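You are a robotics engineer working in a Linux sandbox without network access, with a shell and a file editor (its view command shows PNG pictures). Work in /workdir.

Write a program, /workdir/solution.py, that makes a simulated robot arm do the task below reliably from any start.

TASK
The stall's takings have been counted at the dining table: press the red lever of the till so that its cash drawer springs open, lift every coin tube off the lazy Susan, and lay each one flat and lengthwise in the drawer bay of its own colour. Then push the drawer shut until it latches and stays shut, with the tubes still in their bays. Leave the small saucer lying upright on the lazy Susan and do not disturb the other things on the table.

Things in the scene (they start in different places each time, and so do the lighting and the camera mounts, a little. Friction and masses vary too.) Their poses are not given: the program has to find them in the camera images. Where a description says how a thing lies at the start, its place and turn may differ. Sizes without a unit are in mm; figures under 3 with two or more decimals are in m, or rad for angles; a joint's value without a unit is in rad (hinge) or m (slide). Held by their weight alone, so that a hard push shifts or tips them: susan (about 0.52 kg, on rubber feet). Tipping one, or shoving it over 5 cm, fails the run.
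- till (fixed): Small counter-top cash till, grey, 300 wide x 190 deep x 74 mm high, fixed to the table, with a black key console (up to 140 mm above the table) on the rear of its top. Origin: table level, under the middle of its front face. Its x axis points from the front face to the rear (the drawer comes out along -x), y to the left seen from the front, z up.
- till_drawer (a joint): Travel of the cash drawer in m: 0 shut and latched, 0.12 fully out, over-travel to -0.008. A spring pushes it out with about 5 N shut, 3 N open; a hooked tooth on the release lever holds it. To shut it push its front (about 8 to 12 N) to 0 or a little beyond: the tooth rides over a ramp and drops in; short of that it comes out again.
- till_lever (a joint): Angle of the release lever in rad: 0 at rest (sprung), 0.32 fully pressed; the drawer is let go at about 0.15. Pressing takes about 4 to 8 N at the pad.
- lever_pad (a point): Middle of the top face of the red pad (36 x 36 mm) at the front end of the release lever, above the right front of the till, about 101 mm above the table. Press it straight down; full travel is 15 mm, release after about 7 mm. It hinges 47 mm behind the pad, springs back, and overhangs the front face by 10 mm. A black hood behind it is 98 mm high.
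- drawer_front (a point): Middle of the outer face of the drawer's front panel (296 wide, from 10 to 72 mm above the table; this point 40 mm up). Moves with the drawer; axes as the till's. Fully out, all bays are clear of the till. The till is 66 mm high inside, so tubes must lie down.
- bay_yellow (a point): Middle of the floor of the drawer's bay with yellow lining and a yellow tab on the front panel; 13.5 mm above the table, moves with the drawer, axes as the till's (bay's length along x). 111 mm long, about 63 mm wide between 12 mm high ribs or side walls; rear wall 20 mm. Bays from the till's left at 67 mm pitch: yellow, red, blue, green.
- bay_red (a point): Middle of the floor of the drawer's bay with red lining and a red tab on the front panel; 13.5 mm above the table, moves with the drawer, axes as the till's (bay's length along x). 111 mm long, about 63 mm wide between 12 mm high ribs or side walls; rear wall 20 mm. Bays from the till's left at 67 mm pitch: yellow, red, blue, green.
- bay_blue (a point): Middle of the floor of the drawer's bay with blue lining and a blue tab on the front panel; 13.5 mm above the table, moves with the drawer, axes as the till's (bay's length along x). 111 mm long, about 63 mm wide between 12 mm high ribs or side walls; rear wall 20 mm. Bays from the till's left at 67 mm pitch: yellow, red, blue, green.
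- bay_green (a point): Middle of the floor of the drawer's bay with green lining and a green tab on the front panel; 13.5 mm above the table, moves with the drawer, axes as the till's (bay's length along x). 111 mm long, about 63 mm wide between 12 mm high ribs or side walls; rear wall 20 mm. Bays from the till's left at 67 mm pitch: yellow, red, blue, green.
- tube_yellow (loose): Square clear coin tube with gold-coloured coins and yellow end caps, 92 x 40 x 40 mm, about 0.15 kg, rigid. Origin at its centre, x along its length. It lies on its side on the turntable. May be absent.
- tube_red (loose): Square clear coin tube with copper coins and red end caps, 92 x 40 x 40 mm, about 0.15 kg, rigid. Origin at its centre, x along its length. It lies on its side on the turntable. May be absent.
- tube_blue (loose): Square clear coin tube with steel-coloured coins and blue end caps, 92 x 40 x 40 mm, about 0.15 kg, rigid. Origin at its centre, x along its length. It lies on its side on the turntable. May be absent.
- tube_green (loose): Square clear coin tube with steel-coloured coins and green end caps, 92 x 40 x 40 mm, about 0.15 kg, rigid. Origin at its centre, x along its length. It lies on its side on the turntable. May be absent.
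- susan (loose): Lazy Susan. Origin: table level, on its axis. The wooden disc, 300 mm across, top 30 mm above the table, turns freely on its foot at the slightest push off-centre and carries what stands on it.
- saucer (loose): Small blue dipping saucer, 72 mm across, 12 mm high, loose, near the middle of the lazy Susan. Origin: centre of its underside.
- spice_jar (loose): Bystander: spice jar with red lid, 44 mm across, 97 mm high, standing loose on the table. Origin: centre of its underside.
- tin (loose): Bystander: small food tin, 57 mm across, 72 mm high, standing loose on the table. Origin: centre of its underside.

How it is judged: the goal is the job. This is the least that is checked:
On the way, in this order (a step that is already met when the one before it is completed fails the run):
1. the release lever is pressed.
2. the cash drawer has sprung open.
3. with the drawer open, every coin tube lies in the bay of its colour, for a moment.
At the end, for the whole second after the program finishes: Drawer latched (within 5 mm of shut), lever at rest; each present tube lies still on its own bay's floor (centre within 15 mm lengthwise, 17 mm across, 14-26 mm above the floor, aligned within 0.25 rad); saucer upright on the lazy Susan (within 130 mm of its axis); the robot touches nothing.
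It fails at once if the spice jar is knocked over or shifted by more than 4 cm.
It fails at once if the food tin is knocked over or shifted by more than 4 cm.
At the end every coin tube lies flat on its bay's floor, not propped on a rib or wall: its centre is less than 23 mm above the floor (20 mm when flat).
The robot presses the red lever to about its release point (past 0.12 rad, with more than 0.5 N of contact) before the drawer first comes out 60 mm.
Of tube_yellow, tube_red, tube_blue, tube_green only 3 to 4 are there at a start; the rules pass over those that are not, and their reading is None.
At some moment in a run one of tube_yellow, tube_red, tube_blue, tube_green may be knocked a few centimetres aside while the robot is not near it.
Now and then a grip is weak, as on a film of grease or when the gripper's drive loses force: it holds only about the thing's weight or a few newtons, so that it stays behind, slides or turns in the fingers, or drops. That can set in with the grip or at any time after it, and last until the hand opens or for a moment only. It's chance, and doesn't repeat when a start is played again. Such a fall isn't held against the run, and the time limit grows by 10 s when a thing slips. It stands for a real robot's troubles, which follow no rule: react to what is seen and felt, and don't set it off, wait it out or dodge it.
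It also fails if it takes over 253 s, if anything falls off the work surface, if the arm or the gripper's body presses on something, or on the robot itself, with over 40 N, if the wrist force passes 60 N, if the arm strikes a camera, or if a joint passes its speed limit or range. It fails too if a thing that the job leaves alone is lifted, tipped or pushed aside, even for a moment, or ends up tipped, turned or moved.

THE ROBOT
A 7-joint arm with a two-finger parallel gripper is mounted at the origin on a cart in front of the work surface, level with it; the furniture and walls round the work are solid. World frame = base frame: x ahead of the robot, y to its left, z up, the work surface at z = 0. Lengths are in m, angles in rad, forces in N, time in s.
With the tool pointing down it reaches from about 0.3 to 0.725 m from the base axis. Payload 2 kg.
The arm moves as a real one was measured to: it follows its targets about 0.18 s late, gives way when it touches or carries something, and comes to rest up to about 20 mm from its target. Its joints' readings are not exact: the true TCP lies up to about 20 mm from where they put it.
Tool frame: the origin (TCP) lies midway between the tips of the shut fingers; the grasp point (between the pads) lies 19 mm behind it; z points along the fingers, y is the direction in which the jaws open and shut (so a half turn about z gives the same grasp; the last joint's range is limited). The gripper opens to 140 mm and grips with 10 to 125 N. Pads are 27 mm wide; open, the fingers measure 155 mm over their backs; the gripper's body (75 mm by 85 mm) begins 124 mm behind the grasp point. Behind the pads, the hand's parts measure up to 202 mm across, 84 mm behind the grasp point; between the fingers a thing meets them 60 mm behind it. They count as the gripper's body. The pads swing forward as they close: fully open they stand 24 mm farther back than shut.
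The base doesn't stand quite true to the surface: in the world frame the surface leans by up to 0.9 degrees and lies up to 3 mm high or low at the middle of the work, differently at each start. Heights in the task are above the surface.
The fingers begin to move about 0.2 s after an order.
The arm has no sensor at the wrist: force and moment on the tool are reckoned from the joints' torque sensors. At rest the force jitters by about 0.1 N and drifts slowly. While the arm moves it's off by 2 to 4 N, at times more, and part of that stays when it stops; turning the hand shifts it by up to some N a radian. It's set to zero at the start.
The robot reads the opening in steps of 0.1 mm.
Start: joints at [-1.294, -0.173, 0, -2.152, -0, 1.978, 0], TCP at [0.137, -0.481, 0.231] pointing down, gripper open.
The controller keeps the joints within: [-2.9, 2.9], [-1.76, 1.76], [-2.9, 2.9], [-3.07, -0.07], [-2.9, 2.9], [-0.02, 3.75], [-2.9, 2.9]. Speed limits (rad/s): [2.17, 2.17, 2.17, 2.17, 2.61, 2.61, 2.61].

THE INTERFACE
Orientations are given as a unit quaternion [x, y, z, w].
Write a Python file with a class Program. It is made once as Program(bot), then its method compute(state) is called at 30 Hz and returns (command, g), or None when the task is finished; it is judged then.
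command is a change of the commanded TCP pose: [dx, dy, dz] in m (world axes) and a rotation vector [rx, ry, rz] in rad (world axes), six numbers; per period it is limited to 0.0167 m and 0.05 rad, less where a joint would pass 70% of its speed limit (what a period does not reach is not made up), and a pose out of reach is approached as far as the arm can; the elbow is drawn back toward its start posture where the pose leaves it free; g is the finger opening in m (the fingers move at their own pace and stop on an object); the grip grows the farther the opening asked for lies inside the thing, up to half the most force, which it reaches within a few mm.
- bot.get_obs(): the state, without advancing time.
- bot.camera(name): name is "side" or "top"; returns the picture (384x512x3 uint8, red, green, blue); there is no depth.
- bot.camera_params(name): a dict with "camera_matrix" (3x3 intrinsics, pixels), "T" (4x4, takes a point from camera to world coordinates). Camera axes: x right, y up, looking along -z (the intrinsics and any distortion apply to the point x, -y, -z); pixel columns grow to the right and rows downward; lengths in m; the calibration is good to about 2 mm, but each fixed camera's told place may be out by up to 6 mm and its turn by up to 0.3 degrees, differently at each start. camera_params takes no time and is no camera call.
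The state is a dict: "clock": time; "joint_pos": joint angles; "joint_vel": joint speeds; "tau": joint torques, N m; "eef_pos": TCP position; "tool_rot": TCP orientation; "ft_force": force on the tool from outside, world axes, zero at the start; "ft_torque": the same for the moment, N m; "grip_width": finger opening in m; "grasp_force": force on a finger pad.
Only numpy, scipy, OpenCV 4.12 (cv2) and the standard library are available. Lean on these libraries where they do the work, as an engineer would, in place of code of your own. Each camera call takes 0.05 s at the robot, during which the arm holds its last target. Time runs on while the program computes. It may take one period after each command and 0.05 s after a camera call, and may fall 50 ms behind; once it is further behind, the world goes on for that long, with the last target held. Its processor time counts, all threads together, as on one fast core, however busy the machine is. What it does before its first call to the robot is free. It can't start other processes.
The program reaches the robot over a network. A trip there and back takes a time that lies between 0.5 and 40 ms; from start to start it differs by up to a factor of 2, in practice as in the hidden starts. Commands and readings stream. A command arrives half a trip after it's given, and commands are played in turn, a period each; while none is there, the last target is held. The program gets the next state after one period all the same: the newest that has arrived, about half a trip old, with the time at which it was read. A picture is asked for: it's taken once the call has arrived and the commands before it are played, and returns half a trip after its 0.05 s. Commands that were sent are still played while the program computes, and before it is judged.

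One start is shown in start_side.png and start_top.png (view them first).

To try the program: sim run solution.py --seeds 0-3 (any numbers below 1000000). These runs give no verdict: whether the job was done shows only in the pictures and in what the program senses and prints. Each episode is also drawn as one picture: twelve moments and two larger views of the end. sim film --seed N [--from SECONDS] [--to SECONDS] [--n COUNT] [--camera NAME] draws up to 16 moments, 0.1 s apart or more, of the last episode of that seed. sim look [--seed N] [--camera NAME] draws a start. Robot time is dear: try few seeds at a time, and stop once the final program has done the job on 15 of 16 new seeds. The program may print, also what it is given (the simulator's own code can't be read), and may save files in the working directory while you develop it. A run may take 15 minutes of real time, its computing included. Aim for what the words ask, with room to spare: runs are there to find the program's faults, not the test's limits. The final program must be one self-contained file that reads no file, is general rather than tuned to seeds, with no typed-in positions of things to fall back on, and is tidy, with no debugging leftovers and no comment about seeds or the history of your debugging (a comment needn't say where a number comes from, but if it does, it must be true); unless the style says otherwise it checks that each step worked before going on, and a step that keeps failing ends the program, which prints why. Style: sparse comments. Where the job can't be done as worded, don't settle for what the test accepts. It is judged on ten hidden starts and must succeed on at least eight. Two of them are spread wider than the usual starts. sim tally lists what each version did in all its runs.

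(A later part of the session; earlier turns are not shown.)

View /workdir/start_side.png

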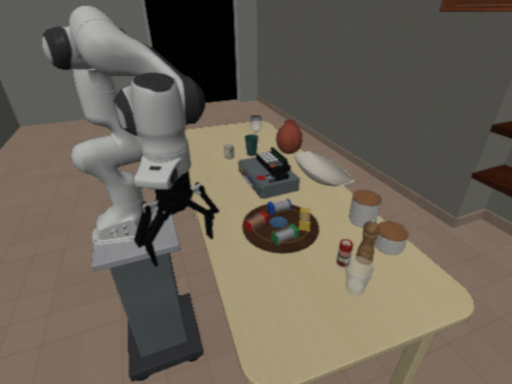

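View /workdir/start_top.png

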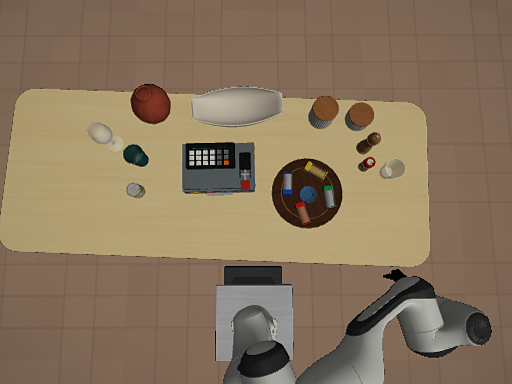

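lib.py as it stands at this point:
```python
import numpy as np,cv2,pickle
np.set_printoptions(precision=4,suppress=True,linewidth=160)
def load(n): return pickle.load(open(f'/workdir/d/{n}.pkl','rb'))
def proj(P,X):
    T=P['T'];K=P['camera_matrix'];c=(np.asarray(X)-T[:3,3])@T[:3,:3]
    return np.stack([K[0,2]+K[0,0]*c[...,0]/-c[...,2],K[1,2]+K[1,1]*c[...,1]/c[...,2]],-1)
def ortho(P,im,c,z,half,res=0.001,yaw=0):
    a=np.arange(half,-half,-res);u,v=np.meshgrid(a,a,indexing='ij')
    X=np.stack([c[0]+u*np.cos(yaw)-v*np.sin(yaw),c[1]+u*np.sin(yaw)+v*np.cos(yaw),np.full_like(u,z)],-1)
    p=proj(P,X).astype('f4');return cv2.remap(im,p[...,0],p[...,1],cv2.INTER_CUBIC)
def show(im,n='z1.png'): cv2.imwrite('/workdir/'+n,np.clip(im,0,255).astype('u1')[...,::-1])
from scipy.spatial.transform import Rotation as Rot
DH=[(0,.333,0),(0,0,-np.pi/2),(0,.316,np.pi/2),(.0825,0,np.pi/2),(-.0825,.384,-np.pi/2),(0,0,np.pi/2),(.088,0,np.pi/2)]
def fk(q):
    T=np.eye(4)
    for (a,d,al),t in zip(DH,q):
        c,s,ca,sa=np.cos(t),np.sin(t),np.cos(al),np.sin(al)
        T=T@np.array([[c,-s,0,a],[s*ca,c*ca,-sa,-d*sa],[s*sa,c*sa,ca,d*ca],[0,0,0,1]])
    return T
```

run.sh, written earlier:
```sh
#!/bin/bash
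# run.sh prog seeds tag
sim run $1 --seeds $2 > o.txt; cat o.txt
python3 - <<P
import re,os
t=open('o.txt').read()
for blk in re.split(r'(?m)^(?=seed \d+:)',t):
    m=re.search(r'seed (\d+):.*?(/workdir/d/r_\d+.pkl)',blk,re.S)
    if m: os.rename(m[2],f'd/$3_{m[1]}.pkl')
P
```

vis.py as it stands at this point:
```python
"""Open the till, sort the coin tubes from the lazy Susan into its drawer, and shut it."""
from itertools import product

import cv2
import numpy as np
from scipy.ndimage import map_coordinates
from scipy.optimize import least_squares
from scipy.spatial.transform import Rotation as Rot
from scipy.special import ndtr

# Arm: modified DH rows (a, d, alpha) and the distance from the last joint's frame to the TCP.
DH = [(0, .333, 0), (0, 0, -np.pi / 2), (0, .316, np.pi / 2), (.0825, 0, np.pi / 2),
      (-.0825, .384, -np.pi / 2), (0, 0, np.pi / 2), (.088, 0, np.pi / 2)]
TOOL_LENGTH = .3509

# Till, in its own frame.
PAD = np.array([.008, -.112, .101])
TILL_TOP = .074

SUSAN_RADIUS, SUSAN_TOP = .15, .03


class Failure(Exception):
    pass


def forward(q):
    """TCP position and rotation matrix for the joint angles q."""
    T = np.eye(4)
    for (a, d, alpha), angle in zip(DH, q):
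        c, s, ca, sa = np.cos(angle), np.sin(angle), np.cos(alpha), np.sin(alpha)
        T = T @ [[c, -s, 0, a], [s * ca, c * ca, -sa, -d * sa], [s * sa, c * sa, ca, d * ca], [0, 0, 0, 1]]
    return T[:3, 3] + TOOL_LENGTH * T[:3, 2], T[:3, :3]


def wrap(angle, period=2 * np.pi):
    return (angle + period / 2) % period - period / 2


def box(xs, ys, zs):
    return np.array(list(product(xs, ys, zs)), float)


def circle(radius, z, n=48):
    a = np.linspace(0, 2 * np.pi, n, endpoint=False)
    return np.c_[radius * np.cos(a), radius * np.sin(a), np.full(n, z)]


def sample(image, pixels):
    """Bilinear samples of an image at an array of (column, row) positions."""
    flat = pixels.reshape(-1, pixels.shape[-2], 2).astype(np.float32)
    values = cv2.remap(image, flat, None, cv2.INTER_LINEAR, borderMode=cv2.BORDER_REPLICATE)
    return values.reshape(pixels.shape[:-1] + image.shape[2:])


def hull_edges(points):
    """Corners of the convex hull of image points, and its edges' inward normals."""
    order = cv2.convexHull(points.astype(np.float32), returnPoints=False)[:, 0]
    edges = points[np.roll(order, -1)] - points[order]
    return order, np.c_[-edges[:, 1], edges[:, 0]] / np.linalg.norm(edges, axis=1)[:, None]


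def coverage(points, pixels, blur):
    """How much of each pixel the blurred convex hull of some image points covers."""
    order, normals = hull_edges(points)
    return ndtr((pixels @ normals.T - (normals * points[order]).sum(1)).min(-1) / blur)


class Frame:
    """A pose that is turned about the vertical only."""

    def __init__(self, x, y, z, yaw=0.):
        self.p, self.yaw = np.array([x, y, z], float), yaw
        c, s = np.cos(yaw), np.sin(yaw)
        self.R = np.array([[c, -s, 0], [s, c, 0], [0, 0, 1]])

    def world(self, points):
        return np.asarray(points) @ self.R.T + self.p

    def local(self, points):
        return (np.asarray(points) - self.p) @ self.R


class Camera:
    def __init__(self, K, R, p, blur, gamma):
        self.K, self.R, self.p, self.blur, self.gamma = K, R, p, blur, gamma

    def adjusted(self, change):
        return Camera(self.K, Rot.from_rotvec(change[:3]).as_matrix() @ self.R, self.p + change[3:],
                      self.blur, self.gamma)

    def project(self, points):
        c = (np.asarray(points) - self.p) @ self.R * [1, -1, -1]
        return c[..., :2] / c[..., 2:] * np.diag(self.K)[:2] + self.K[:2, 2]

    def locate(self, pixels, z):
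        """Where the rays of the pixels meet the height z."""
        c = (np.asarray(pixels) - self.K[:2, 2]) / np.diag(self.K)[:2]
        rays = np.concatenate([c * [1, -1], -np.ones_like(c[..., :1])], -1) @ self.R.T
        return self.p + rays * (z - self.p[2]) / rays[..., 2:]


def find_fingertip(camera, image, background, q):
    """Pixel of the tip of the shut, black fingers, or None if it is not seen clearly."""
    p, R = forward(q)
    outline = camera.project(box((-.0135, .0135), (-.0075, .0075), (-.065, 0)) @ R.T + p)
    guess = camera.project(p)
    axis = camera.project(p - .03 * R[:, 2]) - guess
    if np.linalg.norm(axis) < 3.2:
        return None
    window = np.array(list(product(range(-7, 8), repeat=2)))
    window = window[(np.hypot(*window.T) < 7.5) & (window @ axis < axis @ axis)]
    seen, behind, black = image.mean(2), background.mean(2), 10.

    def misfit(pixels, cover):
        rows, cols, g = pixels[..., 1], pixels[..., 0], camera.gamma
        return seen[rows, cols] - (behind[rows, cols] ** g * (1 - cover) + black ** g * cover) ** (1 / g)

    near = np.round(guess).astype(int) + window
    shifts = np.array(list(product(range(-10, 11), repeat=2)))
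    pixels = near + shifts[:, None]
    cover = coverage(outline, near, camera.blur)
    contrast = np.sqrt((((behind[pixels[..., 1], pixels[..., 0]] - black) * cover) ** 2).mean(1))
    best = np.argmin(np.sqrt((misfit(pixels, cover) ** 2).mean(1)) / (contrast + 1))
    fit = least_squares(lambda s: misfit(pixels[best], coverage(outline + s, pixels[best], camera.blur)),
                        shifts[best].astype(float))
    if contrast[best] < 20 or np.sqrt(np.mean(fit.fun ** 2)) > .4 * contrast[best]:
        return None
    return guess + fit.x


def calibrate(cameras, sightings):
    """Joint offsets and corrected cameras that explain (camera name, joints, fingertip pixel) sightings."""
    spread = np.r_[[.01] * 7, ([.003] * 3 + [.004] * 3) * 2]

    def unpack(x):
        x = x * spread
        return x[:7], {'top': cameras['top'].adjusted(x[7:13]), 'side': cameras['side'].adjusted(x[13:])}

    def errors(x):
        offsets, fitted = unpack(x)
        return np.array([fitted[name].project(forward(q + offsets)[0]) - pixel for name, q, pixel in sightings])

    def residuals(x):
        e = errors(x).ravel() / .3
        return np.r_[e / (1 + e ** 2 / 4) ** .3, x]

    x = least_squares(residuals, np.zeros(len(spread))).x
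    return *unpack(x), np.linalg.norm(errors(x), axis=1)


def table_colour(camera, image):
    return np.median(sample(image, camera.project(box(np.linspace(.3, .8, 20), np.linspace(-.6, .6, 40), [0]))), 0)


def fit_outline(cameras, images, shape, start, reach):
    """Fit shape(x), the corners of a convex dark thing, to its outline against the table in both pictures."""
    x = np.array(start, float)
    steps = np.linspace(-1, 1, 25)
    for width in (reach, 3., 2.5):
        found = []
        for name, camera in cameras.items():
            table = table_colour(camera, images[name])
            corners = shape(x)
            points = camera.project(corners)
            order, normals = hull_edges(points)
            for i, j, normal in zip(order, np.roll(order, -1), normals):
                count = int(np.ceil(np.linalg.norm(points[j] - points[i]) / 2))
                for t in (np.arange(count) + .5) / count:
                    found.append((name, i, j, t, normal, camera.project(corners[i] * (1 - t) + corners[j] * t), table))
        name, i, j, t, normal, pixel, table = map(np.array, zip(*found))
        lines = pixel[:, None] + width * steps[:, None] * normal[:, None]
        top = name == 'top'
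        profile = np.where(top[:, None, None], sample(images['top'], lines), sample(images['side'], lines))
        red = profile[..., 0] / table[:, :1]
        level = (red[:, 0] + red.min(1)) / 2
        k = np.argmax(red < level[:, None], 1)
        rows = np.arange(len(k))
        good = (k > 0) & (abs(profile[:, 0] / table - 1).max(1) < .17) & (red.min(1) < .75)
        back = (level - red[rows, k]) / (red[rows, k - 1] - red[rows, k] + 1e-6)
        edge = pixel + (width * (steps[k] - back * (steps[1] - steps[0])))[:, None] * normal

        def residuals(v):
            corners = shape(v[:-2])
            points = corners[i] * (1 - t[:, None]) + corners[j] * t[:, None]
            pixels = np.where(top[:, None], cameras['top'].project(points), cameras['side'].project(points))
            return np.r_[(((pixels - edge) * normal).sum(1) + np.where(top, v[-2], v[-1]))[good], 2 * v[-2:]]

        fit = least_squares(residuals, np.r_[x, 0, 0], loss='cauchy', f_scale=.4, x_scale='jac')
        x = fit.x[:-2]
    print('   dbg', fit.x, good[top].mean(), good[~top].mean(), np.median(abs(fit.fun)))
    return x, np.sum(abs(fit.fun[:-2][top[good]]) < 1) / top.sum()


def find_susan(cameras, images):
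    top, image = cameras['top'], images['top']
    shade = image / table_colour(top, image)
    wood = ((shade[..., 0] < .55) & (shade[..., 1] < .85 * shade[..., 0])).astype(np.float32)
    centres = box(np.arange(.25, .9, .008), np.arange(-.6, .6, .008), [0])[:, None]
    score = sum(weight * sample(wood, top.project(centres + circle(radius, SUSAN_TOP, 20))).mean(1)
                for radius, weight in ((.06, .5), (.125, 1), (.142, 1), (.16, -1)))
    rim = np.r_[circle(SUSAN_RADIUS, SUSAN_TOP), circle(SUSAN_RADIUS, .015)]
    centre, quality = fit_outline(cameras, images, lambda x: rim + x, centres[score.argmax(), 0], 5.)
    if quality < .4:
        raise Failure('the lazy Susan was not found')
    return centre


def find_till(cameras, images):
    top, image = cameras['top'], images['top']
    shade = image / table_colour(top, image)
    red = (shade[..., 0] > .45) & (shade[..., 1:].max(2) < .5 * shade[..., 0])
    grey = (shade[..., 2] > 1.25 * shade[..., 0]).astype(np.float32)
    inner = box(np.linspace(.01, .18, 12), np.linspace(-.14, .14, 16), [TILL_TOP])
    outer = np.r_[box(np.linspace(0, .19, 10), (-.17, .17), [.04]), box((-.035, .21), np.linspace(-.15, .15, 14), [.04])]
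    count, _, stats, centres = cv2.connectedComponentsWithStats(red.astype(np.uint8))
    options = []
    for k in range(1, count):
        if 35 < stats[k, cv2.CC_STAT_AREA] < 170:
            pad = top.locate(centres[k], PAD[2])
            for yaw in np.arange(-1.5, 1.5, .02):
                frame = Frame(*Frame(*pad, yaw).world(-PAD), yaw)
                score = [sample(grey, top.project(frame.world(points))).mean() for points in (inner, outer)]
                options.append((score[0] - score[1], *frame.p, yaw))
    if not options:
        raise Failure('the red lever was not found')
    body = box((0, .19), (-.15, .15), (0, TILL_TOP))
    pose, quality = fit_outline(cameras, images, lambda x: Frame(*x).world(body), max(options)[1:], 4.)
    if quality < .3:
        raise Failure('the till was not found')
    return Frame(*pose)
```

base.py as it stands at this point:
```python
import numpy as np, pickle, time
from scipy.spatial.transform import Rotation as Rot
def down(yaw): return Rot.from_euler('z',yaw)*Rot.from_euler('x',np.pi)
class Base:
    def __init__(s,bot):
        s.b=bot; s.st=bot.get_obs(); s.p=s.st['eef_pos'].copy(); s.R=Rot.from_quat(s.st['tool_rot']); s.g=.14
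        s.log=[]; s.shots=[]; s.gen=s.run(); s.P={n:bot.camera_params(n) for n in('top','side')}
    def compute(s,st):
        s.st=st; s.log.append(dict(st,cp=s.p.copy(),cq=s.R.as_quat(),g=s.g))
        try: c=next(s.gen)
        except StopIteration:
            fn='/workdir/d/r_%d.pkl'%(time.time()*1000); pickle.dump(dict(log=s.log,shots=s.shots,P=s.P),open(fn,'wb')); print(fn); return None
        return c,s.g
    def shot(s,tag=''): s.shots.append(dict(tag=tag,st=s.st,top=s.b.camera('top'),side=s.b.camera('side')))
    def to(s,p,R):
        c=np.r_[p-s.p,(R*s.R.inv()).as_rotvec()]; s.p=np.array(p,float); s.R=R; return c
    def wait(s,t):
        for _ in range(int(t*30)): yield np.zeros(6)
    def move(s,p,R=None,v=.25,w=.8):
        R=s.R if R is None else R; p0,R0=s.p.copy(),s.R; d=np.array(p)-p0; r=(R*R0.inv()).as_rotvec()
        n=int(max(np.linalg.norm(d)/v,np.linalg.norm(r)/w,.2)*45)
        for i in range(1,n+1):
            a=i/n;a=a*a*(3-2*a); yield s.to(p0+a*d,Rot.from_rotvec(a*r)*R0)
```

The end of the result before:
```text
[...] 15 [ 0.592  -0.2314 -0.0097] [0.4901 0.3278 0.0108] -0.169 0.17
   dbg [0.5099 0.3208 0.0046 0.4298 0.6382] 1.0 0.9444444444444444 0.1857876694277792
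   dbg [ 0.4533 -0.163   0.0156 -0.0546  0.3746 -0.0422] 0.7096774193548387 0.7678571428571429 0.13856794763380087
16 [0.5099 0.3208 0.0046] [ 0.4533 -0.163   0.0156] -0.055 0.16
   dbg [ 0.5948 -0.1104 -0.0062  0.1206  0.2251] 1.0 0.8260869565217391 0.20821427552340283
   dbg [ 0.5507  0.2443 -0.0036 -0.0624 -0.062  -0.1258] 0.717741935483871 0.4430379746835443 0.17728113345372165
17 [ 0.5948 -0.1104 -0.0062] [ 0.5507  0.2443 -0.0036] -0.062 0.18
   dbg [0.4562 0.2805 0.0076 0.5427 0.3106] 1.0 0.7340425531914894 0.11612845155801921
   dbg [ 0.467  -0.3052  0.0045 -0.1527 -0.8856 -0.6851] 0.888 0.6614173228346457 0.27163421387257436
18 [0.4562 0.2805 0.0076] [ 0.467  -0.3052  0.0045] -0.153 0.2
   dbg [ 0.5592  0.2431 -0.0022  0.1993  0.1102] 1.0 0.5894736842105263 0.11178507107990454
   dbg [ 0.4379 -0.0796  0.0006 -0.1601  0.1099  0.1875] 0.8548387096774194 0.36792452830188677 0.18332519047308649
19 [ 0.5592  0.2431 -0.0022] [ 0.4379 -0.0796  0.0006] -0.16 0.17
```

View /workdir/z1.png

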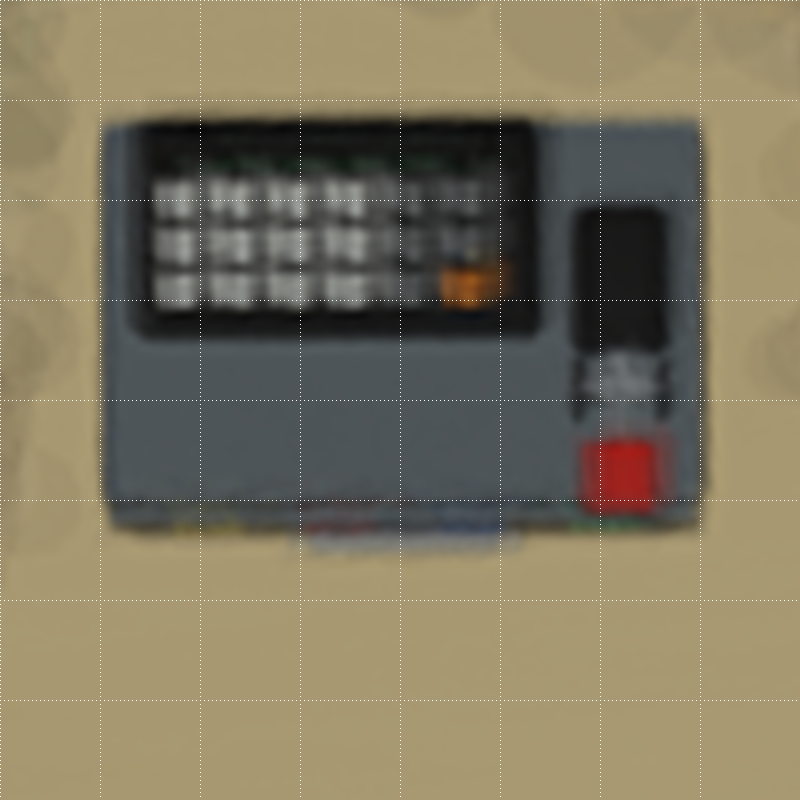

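```bash
cd /workdir; python3 - <<'E'
t=open('vis.py').read()
t=t.replace("body = box((0, .19), (-.15, .15), (0, TILL_TOP))","body = np.r_[box((0, .19), (-.15, .15), (0, TILL_TOP)), box([-.008], (-.148, .148), (.01, .072))]")
t=t.replace("from itertools import product","from collections import deque\nfrom itertools import product")
t=t.replace("PAD = np.array([.008, -.112, .101])","PAD = np.array([.008, -.110, .101])")
open('vis.py','w').write(t)
E
cat > mot.py <<'E'


def pointing_down(yaw, tilt=(0, 0)):
    """Tool orientation whose x axis heads along yaw, then tilted about the world's x and y axes."""
    return Rot.from_rotvec([*tilt, 0]) * Rot.from_euler('xz', [np.pi, yaw])


class Arm:
    """Motions as generators of commands. Goals are true poses: an integrator takes out the arm's droop."""
    RATE = 30

    def __init__(self, state):
        self.offsets = np.zeros(7)
        self.opening = 0.
        self.forces = deque(maxlen=4)
        self.update(state)
        self.goal, self.goal_rot = self.p, self.rot
        self.sent, self.sent_rot = self.p, self.rot
        self.trim = np.zeros(6)
        self.past = deque([(self.p, self.rot)], maxlen=7)

    def update(self, state):
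        self.state = state
        self.p, R = forward(state['joint_pos'] + self.offsets)
        self.rot = Rot.from_matrix(R)
        self.forces.append(state['ft_force'])
        self.force = np.mean(self.forces, 0)

    def error(self, p, rot):
        return np.r_[p - self.p, (rot * self.rot.inv()).as_rotvec()]

    def step(self, p, rot, trim=1.):
        self.goal, self.goal_rot = np.array(p, float), rot
        self.past.append((self.goal, rot))
        then, then_rot = self.past[0]
        if np.linalg.norm(self.goal - then) < .015 and (rot * then_rot.inv()).magnitude() < .04:
            self.trim += 2.5 / self.RATE * trim * self.error(then, then_rot)
            self.trim = np.clip(self.trim, -TRIM_LIMIT, TRIM_LIMIT)
        move = self.goal + self.trim[:3] - self.sent
        turn = (Rot.from_rotvec(self.trim[3:]) * rot * self.sent_rot.inv()).as_rotvec()
        move *= min(1, .016 / (np.linalg.norm(move) + 1e-9))
        turn *= min(1, .048 / (np.linalg.norm(turn) + 1e-9))
        self.sent, self.sent_rot = self.sent + move, Rot.from_rotvec(turn) * self.sent_rot
        return np.r_[move, turn]

    def wait(self, seconds, trim=0.):
        for _ in range(round(seconds * self.RATE)):
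            yield self.step(self.goal, self.goal_rot, trim)

    def move(self, p, rot=None, speed=.35, swing=False, trim=1.):
        """Smooth move along a line or, with swing, round the base."""
        start, start_rot, p = self.goal, self.goal_rot, np.array(p, float)
        turn = np.zeros(3) if rot is None else (rot * start_rot.inv()).as_rotvec()
        a, b = (np.array([np.hypot(*v[:2]), np.arctan2(v[1], v[0]), v[2]]) for v in (start, p))
        peak = max(np.linalg.norm(p - start) / speed, np.linalg.norm(turn) / 1.1, abs(b[1] - a[1]) / 1.1,
                   abs(b[1] - a[1] - turn[2]) / 1.5, .2)
        for s in np.linspace(0, 1, int(1.5 * peak * self.RATE) + 1)[1:]:
            s = s * s * (3 - 2 * s)
            r, angle, z = a + s * (b - a)
            point = [r * np.cos(angle), r * np.sin(angle), z] if swing else start + s * (p - start)
            yield self.step(point, Rot.from_rotvec(s * turn) * start_rot, trim)

    def settle(self, tolerance=.0012, seconds=2.):
        calm = 0
        for _ in range(int(seconds * self.RATE)):
            yield self.step(self.goal, self.goal_rot)
            e = self.error(self.goal, self.goal_rot)
            calm = calm + 1 if np.linalg.norm(e[:3]) < tolerance and np.linalg.norm(e[3:]) < 12 * tolerance else 0
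            if calm >= 4:
                return

    def push(self, direction, distance, force, speed=.03):
        """Move the goal along a direction until the TCP has gone the distance or is resisted; True if resisted."""
        direction = np.array(direction, float)
        start, base, trim = self.goal, self.force, np.r_[1 - abs(direction), 1, 1, 1]
        for travel in np.arange(0, distance + .04, speed / self.RATE):
            if (base - self.force) @ direction > force:
                return True
            if (self.p - start) @ direction > distance - .15 * speed:
                return False
            yield self.step(start + travel * direction, self.goal_rot, trim)
        return True


TRIM_LIMIT = np.array([.05, .05, .05, .15, .15, .15])


class Program:
    def __init__(self, bot):
        self.bot = bot
        self.cameras = {}
        for name, blur, gamma in (('top', .4, 1.), ('side', .9, 1.8)):
            told = bot.camera_params(name)
            T = np.array(told['T'])
            self.cameras[name] = Camera(np.array(told['camera_matrix']), T[:3, :3], T[:3, 3], blur, gamma)
        self.arm = Arm(bot.get_obs())
        self.job = self.run()

    def compute(self, state):
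        self.arm.update(state)
        try:
            return next(self.job), self.arm.opening
        except StopIteration:
            return None
        except Failure as failure:
            print('Gave up:', failure)
            return None

    def pictures(self):
        return {name: self.bot.camera(name).astype(np.float32) for name in self.cameras}

    def calibrate(self):
        """Show the shut fingertips to both cameras against light backgrounds, and fit the arm's and cameras' errors."""
        arm, background, sightings = self.arm, self.pictures(), []
        light = {name: cv2.blur(np.minimum(image.mean(2), 130), (11, 11)) for name, image in background.items()}
        for centre, tilt in SHOW_POSES:
            names = ('side', 'top') if any(tilt) else ('side',)
            shifts = box(np.linspace(-.02, .04, 4), np.linspace(-.08, .08, 9), (0, .03, .06))
            score = np.min([sample(light[n], self.cameras[n].project(centre + shifts)) for n in names], 0)
            point = centre + shifts[np.argmax(score - 100 * np.linalg.norm(shifts, axis=1))]
            yield from arm.move(point, pointing_down(0, tilt), swing=True, trim=0)
            yield from arm.wait(.5)
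            images, q = self.pictures(), arm.state['joint_pos']
            for name in names:
                pixel = find_fingertip(self.cameras[name], images[name], background[name], q)
                if pixel is not None:
                    sightings.append((name, q, pixel))
        arm.offsets, self.cameras, errors = calibrate(self.cameras, sightings)
        print(arm.offsets.round(4), errors.round(2), [s[0] for s in sightings])
        self.bg = background

    def run(self):
        arm = self.arm
        yield from self.calibrate()
        self.till = till = find_till(self.cameras, self.bg)
        self.susan = find_susan(self.cameras, self.bg)
        yield from arm.move(till.world(PAD + [0, 0, .06]), pointing_down(till.yaw), swing=True)
        yield from arm.move(till.world(PAD + [0, 0, .02]))
        yield from arm.settle()
        self.pictures()
        print('t', arm.state['clock'])
        r = yield from arm.push([0, 0, -1], .034, 14, .02)
        print(r, till.local(arm.p))
        yield from arm.wait(.5)
        self.pictures()
        yield from arm.move(till.world(PAD + [0, 0, .07]))
        yield from arm.move([.16, .32, .2], pointing_down(.3), swing=True)
        yield from arm.wait(.3)
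        self.pictures()


SHOW_POSES = [((.35, -.3, .18), (0, 0)), ((.45, -.25, .19), (0, -.6)), ((.62, -.15, .2), (0, 0)), ((.45, 0, .19), (0, -.6)),
              ((.35, -.1, .17), (.6, 0)), ((.35, .15, .17), (-.45, 0)), ((.45, .22, .19), (0, -.6)), ((.4, .27, .18), (0, 0))]
E
cat > hook.py <<'E'


import pickle as _pk, time as _tm
_P = Program
class Program(_P):
    def __init__(s, bot):
        s._log = []; s._shots = []
        super().__init__(bot)
    def pictures(s):
        I = super().pictures()
        s._shots.append(dict(t=s.arm.state['clock'], st=s.arm.state, p=s.arm.p, **{k: v.astype('u1') for k, v in I.items()}))
        return I
    def compute(s, st):
        try:
            r = super().compute(st)
        except Exception:
            import traceback; print(traceback.format_exc()); r = None
        a = s.arm
        s._log.append(dict(st, p=a.p, goal=a.goal, trim=a.trim.copy(), err=a.error(a.goal, a.goal_rot), g=a.opening))
        if r is None:
            fn = '/workdir/d/r_%d.pkl' % (_tm.time() * 1e6)
            ex = {k: (*v.p, v.yaw) for k, v in vars(s).items() if isinstance(v, Frame)}
            _pk.dump(dict(log=s._log, shots=s._shots, cams={n: vars(c) for n, c in s.cameras.items()}, susan=getattr(s, 'susan', None), offsets=a.offsets, **ex), open(fn, 'wb')); print(fn)
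        return r
E
cat vis.py mot.py hook.py > dev.py; ./run.sh dev.py 4-6 p3 | grep -v drawn
cat >> lib.py <<'E'
def cams(d,mod):
    return {n:mod.Camera(**c) for n,c in d['cams'].items()}
def rect(C,im,F,c,z,hx,hy,res):
    u,v=np.meshgrid(np.arange(hx,-hx,-res)+c[0],np.arange(hy,-hy,-res)+c[1],indexing='ij')
    p=C.project(F.world(np.stack([u,v,0*u+z],-1))).astype('f4');return cv2.remap(im,p[...,0],p[...,1],cv2.INTER_CUBIC)
E
python3 - <<'E'
from lib import *
import vis
o=[];o2=[]
for s in(4,5,6):
    d=load(f'p3_{s}');C=cams(d,vis);F=vis.Frame(*d['till'])
    im=rect(C['top'],d['shots'][-1]['top'],F,(-.05,0),.0135,.15,.2,.0005)
    im[::100,::4]=255;im[::4,::100]=255;o.append(im)
    u,v=C['side'].project(F.world([-.03,0,.04])).astype(int);o2.append(cv2.resize(d['shots'][-1]['side'][v-37:v+38,u-50:u+50],None,fx=8,fy=8,interpolation=cv2.INTER_CUBIC))
show(np.hstack([np.vstack(o),np.vstack(o2)]))
L=d['log'];t0=d['shots'][-3]['t']
for l in L[::3]:
    if t0-2<l['clock']<t0+3.5: print(round(l['clock'],2),(F.local(l['p'])*1e3).round(1),(l['err']*1e3).round(1),(l['trim']*1e3).round(0),l['ft_force'].round(1))
E
```

View /workdir/z1.png

```text
seed 4: ran (25.03 s, 0.25 s of it while the program computed)
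  peaks (forces smoothed over 0.04 s; joint_speed as a share of its limit): {'wrist_N': 18.83, 'joint_speed': 0.73}
  printed:
    [ 0.0021  0.0039  0.006  -0.0113  0.0182 -0.0038 -0.    ] [0.11 0.07 0.22 0.11 0.11 0.14 0.33 0.09 0.13 0.36 0.12 0.23 0.24] ['side', 'side', 'top', 'side', 'side', 'top', 'side', 'top', 'side', 'top', 'side', 'top', 'side']
       dbg [ 0.54685892  0.20684516  0.0098659  -0.15482905  0.08655425 -0.24427142] 0.953125 0.7261904761904762 0.27440823751888616
       dbg [ 0.45885916 -0.28370733  0.00115207  0.28499213  0.60489298] 1.0 0.8721804511278195 0.1379431716379384
    t 17.3667
    False [ 0.00666758 -0.11064449  0.08954921]
    /workdir/d/r_1799214484136912.pkl
seed 5: ran (28.34 s, 0.23 s of it while the program computed)
  peaks (forces smoothed over 0.04 s; joint_speed as a share of its limit): {'wrist_N': 18.27, 'joint_speed': 0.7}
  printed:
    [-0.0005  0.0031  0.008  -0.0086  0.0182 -0.0066  0.    ] [0.05 0.2  0.18 0.05 0.14 0.24 0.32 0.12 0.1  0.28 0.04 0.14 0.23] ['side', 'side', 'top', 'side', 'side', 'top', 'side', 'top', 'side', 'top', 'side', 'top', 'side']
       dbg [ 0.42055736 -0.2359369  -0.00173483 -0.08009318 -0.07946941  0.39550548] 0.944 0.7661290322580645 0.27142420416424196
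       dbg [0.54892669 0.23771618 0.00239885 0.27353287 0.19085755] 1.0 0.8829787234042553 0.09813340653720332
    t 19.575
    False [ 0.0051231  -0.11028989  0.0879959 ]
    /workdir/d/r_1799214487573338.pkl
seed 6: ran (25.12 s, 0.26 s of it while the program computed)
  peaks (forces smoothed over 0.04 s; joint_speed as a share of its limit): {'wrist_N': 12.66, 'joint_speed': 0.74}
  printed:
    [ 0.0027  0.0003  0.0066 -0.0093  0.0188 -0.0071  0.    ] [0.17 0.2  0.11 0.12 0.13 0.24 0.18 0.34 0.11 0.17 0.08 0.24 0.01] ['side', 'side', 'top', 'side', 'side', 'top', 'side', 'top', 'side', 'top', 'side', 'top', 'side']
       dbg [ 0.53620273  0.12972408  0.00904    -0.04626449 -0.03037822  0.35305989] 0.9516129032258065 0.8181818181818182 0.2969297799147417
       dbg [ 0.51103192 -0.30529092  0.00269844  0.26547162  0.52134667] 0.9863013698630136 0.8702290076335878 0.1180730177334052
    t 18.1
    True [ 0.00896445 -0.11028419  0.09539836]
    /workdir/d/r_1799214485957262.pkl
3 run
16.17 [  10.4 -119.6  145.1] [ -2.    9.7 -24.1 -22.5 -41.7   9.2] [ -7.  15.   1.  -6. -24.   6.] [-4.4 -1.1  2.4]
16.27 [   9.7 -118.3  132.4] [ -1.3   8.4 -11.4 -19.6 -48.5   6.2] [ -7.  18.  -3. -11. -35.   8.] [-3.2 -0.7  0.4]
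16.37 [  10.  -116.9  123.4] [ -1.7   7.   -2.4 -17.6 -50.3   3.3] [ -7.  19.  -4. -15. -48.   9.] [-4.1 -0.9  0.9]
16.47 [  11.1 -114.8  118.4] [ -2.9   4.9   2.6 -16.3 -43.3  -1.7] [ -8.  21.  -4. -20. -59.   9.] [-3.5 -1.6  1.5]
16.57 [  12.6 -112.7  115.4] [ -4.5   2.9   5.6 -13.2 -33.9  -9.2] [ -9.  22.  -3. -23. -68.   7.] [-3.3 -0.1 -0.3]
16.67 [  13.6 -111.1  113.5] [ -5.5   1.3   7.5  -9.7 -25.  -16.5] [-10.  22.  -1. -26. -75.   4.] [-2.1 -0.6 -0.5]
16.77 [  13.4 -110.1  113.4] [ -5.4   0.4   7.6  -6.2 -17.4 -18.7] [-12.  22.   1. -28. -80.  -1.] [-1.9 -2.1 -0.5]
16.87 [  12.2 -109.7  114.9] [ -4.2  -0.2   6.1  -3.3 -10.9 -17. ] [-13.  22.   3. -29. -84.  -5.] [-3.1 -2.2 -0.5]
16.97 [  10.6 -109.5  117.4] [ -2.6  -0.4   3.6  -1.5  -5.5 -13.5] [-14.  22.   4. -29. -85.  -9.] [-2.6 -0.9 -0.8]
17.07 [   8.9 -109.6  120.1] [-0.9 -0.4  0.9 -0.7 -1.2 -9.6] [-14.  22.   4. -29. -86. -12.] [-2.4 -0.9 -0.5]
17.17 [   7.4 -109.8  122.2] [ 0.6 -0.2 -1.2 -0.5  1.8 -6. ] [-14.  22.   4. -30. -86. -13.] [-2.9 -0.1 -0.5]
17.27 [   6.4 -110.   123.4] [ 1.6 -0.1 -2.4 -0.5  3.5 -3.1] [-14.  22.   4. -30. -85. -14.] [-3.2 -0.1 -0.9]
17.37 [   5.8 -110.2  123.6] [ 2.2  0.1 -2.6 -0.6  4.  -1. ] [-13.  22.   3. -30. -84. -15.] [-2.9  0.1 -0.9]
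17.47 [   5.6 -110.3  123.2] [ 2.4  0.1 -2.2 -0.7  3.7  0.3] [-13.  22.   2. -30. -83. -15.] [-2.7  0.2 -1. ]
17.57 [   5.4 -110.3  123. ] [ 2.6  0.1 -2.  -0.7  3.4  0.9] [-12.  22.   2. -30. -82. -15.] [-2.9  0.2 -1. ]
17.67 [   5.3 -110.2  123. ] [ 2.7  0.1 -2.  -0.8  3.3  1.1] [-11.  22.   1. -30. -81. -14.] [-3.   0.2 -1.2]
17.77 [   5.3 -110.1  123. ] [ 2.7 -0.  -2.  -0.9  3.3  1. ] [-11.  22.   1. -31. -81. -14.] [-3.   0.3 -1.1]
17.87 [   5.3 -110.   123. ] [ 2.7 -0.1 -2.  -0.9  3.3  0.9] [-10.  22.   0. -31. -80. -14.] [-2.9  0.1 -1.3]
17.97 [   5.3 -110.   123. ] [ 2.7 -0.1 -2.  -1.   3.3  0.8] [ -9.  22.  -0. -31. -79. -14.] [-2.9  0.2 -1.2]
18.07 [   5.3 -110.   123. ] [ 2.7 -0.2 -2.  -0.9  3.3  0.7] [ -9.  22.  -1. -31. -78. -14.] [-3.   0.1 -1.3]
18.28 [   5.3 -110.   122.9] [ 2.7 -0.1 -3.3 -0.8  3.2  0.5] [ -8.  22.  -1. -32. -77. -13.] [-3.1  0.2 -1.1]
18.38 [   5.3 -110.   122.8] [ 2.7 -0.1 -5.2 -0.8  3.1  0.5] [ -7.  22.  -1. -32. -77. -13.] [-3.1  0.2 -1. ]
18.48 [   5.4 -110.   122.2] [ 2.6 -0.1 -6.6 -0.7  2.8  0.5] [ -7.  22.  -1. -32. -76. -13.] [-3.  -0.1 -0.7]
18.58 [   5.8 -110.1  120.8] [ 2.2 -0.1 -7.1 -0.5  2.6  0.5] [ -6.  22.  -1. -32. -75. -13.] [-3.3 -0.1 -0.2]
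18.68 [   6.2 -110.1  118.7] [ 1.8  0.  -7.  -0.2  1.9  0.5] [ -5.  22.  -1. -32. -75. -13.] [-3.5 -0.2 -0. ]
18.78 [   6.7 -110.1  116.2] [ 1.3  0.1 -6.6  0.1  1.   0.5] [ -5.  22.  -1. -32. -74. -13.] [-3.1 -0.9 -0. ]
18.88 [   7.1 -110.2  113.9] [ 0.9  0.1 -6.2  0.4  0.2  0.5] [ -5.  22.  -1. -32. -74. -13.] [-3.8 -1.1 -0.8]
18.98 [   7.6 -110.2  111.7] [ 0.5  0.2 -6.1  0.6 -0.4  0.6] [ -5.  22.  -1. -32. -74. -13.] [-3.6 -1.1  0.3]
19.08 [   8.  -110.2  109.8] [-0.   0.2 -6.1  0.8 -0.6  0.6] [ -5.  22.  -1. -32. -74. -12.] [-3.4 -0.2  0.2]
19.18 [   8.6 -110.2  108. ] [-0.6  0.2 -6.3  0.9 -0.7  0.6] [ -5.  22.  -1. -32. -75. -12.] [-2.6  0.1  0.2]
19.28 [   9.1 -110.2  106.2] [-1.1  0.3 -6.6  1.  -0.7  0.6] [ -5.  22.  -1. -31. -75. -12.] [-2.3  0.1  1. ]
19.38 [   9.6 -110.2  104.5] [-1.6  0.3 -6.8  1.2 -0.6  0.6] [ -5.  22.  -1. -31. -75. -12.] [-2.1  0.   0.9]
19.48 [  10.  -110.2  102.7] [-2.   0.3 -7.   1.3 -0.5  0.7] [ -6.  22.  -1. -31. -75. -12.] [-2.3 -0.5  1.2]
19.58 [  10.  -110.2  100.7] [-2.   0.3 -7.1  1.3 -0.4  0.7] [ -6.  22.  -1. -30. -75. -12.] [-2.3 -0.9  0.8]
19.68 [   9.7 -110.3   98.6] [-1.7  0.3 -7.   1.3 -0.5  0.7] [ -7.  23.  -1. -30. -75. -11.] [-1.9 -0.9  1.1]
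19.78 [   9.3 -110.3   96.6] [-1.3  0.4 -6.9  1.3 -0.4  0.7] [ -7.  23.  -1. -30. -75. -11.] [-2.1 -0.9  2.1]
19.88 [   9.1 -110.3   96. ] [-1.1  0.3 -8.3  1.3 -0.3  0.7] [ -7.  23.  -1. -29. -75. -11.] [-3.8 -1.   6.3]
19.98 [   9.1 -110.3   95.9] [ -1.1   0.3 -10.3   1.2  -0.3   0.7] [ -8.  23.  -1. -29. -75. -11.] [-3.7 -0.9  7.1]
20.08 [   9.1 -110.3   95.8] [ -1.1   0.3 -12.2   1.1  -0.2   0.7] [ -8.  23.  -1. -29. -76. -11.] [-4.3 -0.7  8.7]
20.18 [   9.1 -110.3   95.8] [ -1.1   0.3 -14.1   1.   -0.1   0.8] [ -8.  23.  -1. -29. -76. -11.] [-4.6 -0.6  9.2]
20.28 [   9.  -110.3   95.4] [ -1.    0.3 -15.8   0.9   0.1   0.8] [ -8.  23.  -1. -28. -76. -10.] [-5.8 -0.8 12.5]
20.38 [   9.  -110.3   95.4] [ -0.9   0.3 -16.4   0.8   0.2   0.8] [ -9.  23.  -1. -28. -76. -10.] [-6.3 -0.8 13.9]
20.48 [   8.8 -110.3   95. ] [ -0.8   0.3 -16.    0.8   0.5   0.8] [ -9.  23.  -1. -28. -76. -10.] [-6.9 -0.8 14.8]
20.58 [   8.8 -110.3   94.9] [ -0.8   0.3 -15.9   0.7   0.7   0.8] [ -9.  23.  -1. -28. -76. -10.] [-6.9 -1.2 14.4]
20.68 [   8.8 -110.3   94.9] [ -0.8   0.3 -15.9   0.6   0.8   0.9] [ -9.  23.  -1. -28. -76. -10.] [-6.9 -1.2 14.4]
20.78 [   8.8 -110.3   94.9] [ -0.8   0.3 -15.9   0.6   0.8   0.9] [ -9.  23.  -1. -28. -76. -10.] [-6.9 -1.2 14.5]
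21.0 [   8.8 -110.3   94.9] [-0.8  0.3 -7.9  0.4  0.8  0.9] [ -9.  23.  -3. -28. -75. -10.] [-7.  -1.2 14.3]
21.1 [   8.8 -110.3   94.9] [-0.8  0.3 23.8  0.4  0.9  0.9] [ -9.  23.  -3. -28. -75. -10.] [-6.5 -1.4 13.3]
21.2 [   9.1 -110.2   95.7] [-1.1  0.3 58.5  0.3  2.3  0.9] [ -9.  23.  -3. -28. -75. -10.] [-3.3 -1.3  0.9]
21.3 [  11.6 -109.5  102.6] [-3.6 -0.3 68.4 -0.4  8.7  0.2] [ -9.  23.  -3. -28. -75. -10.] [-2.7 -1.  -2.1]
21.4 [  13.7 -108.5  123.7] [-7.1  2.6 47.4 -1.4 10.   1.4] [ -9.  23.  -3. -28. -75. -10.] [-4.  -1.1 -0.2]
21.5 [  16.5 -107.4  149.3] [-14.1  12.7  22.2  -3.   20.5   6.9] [-10.  23.   2. -29. -73. -10.] [-4.3 -0.9  3.3]
```

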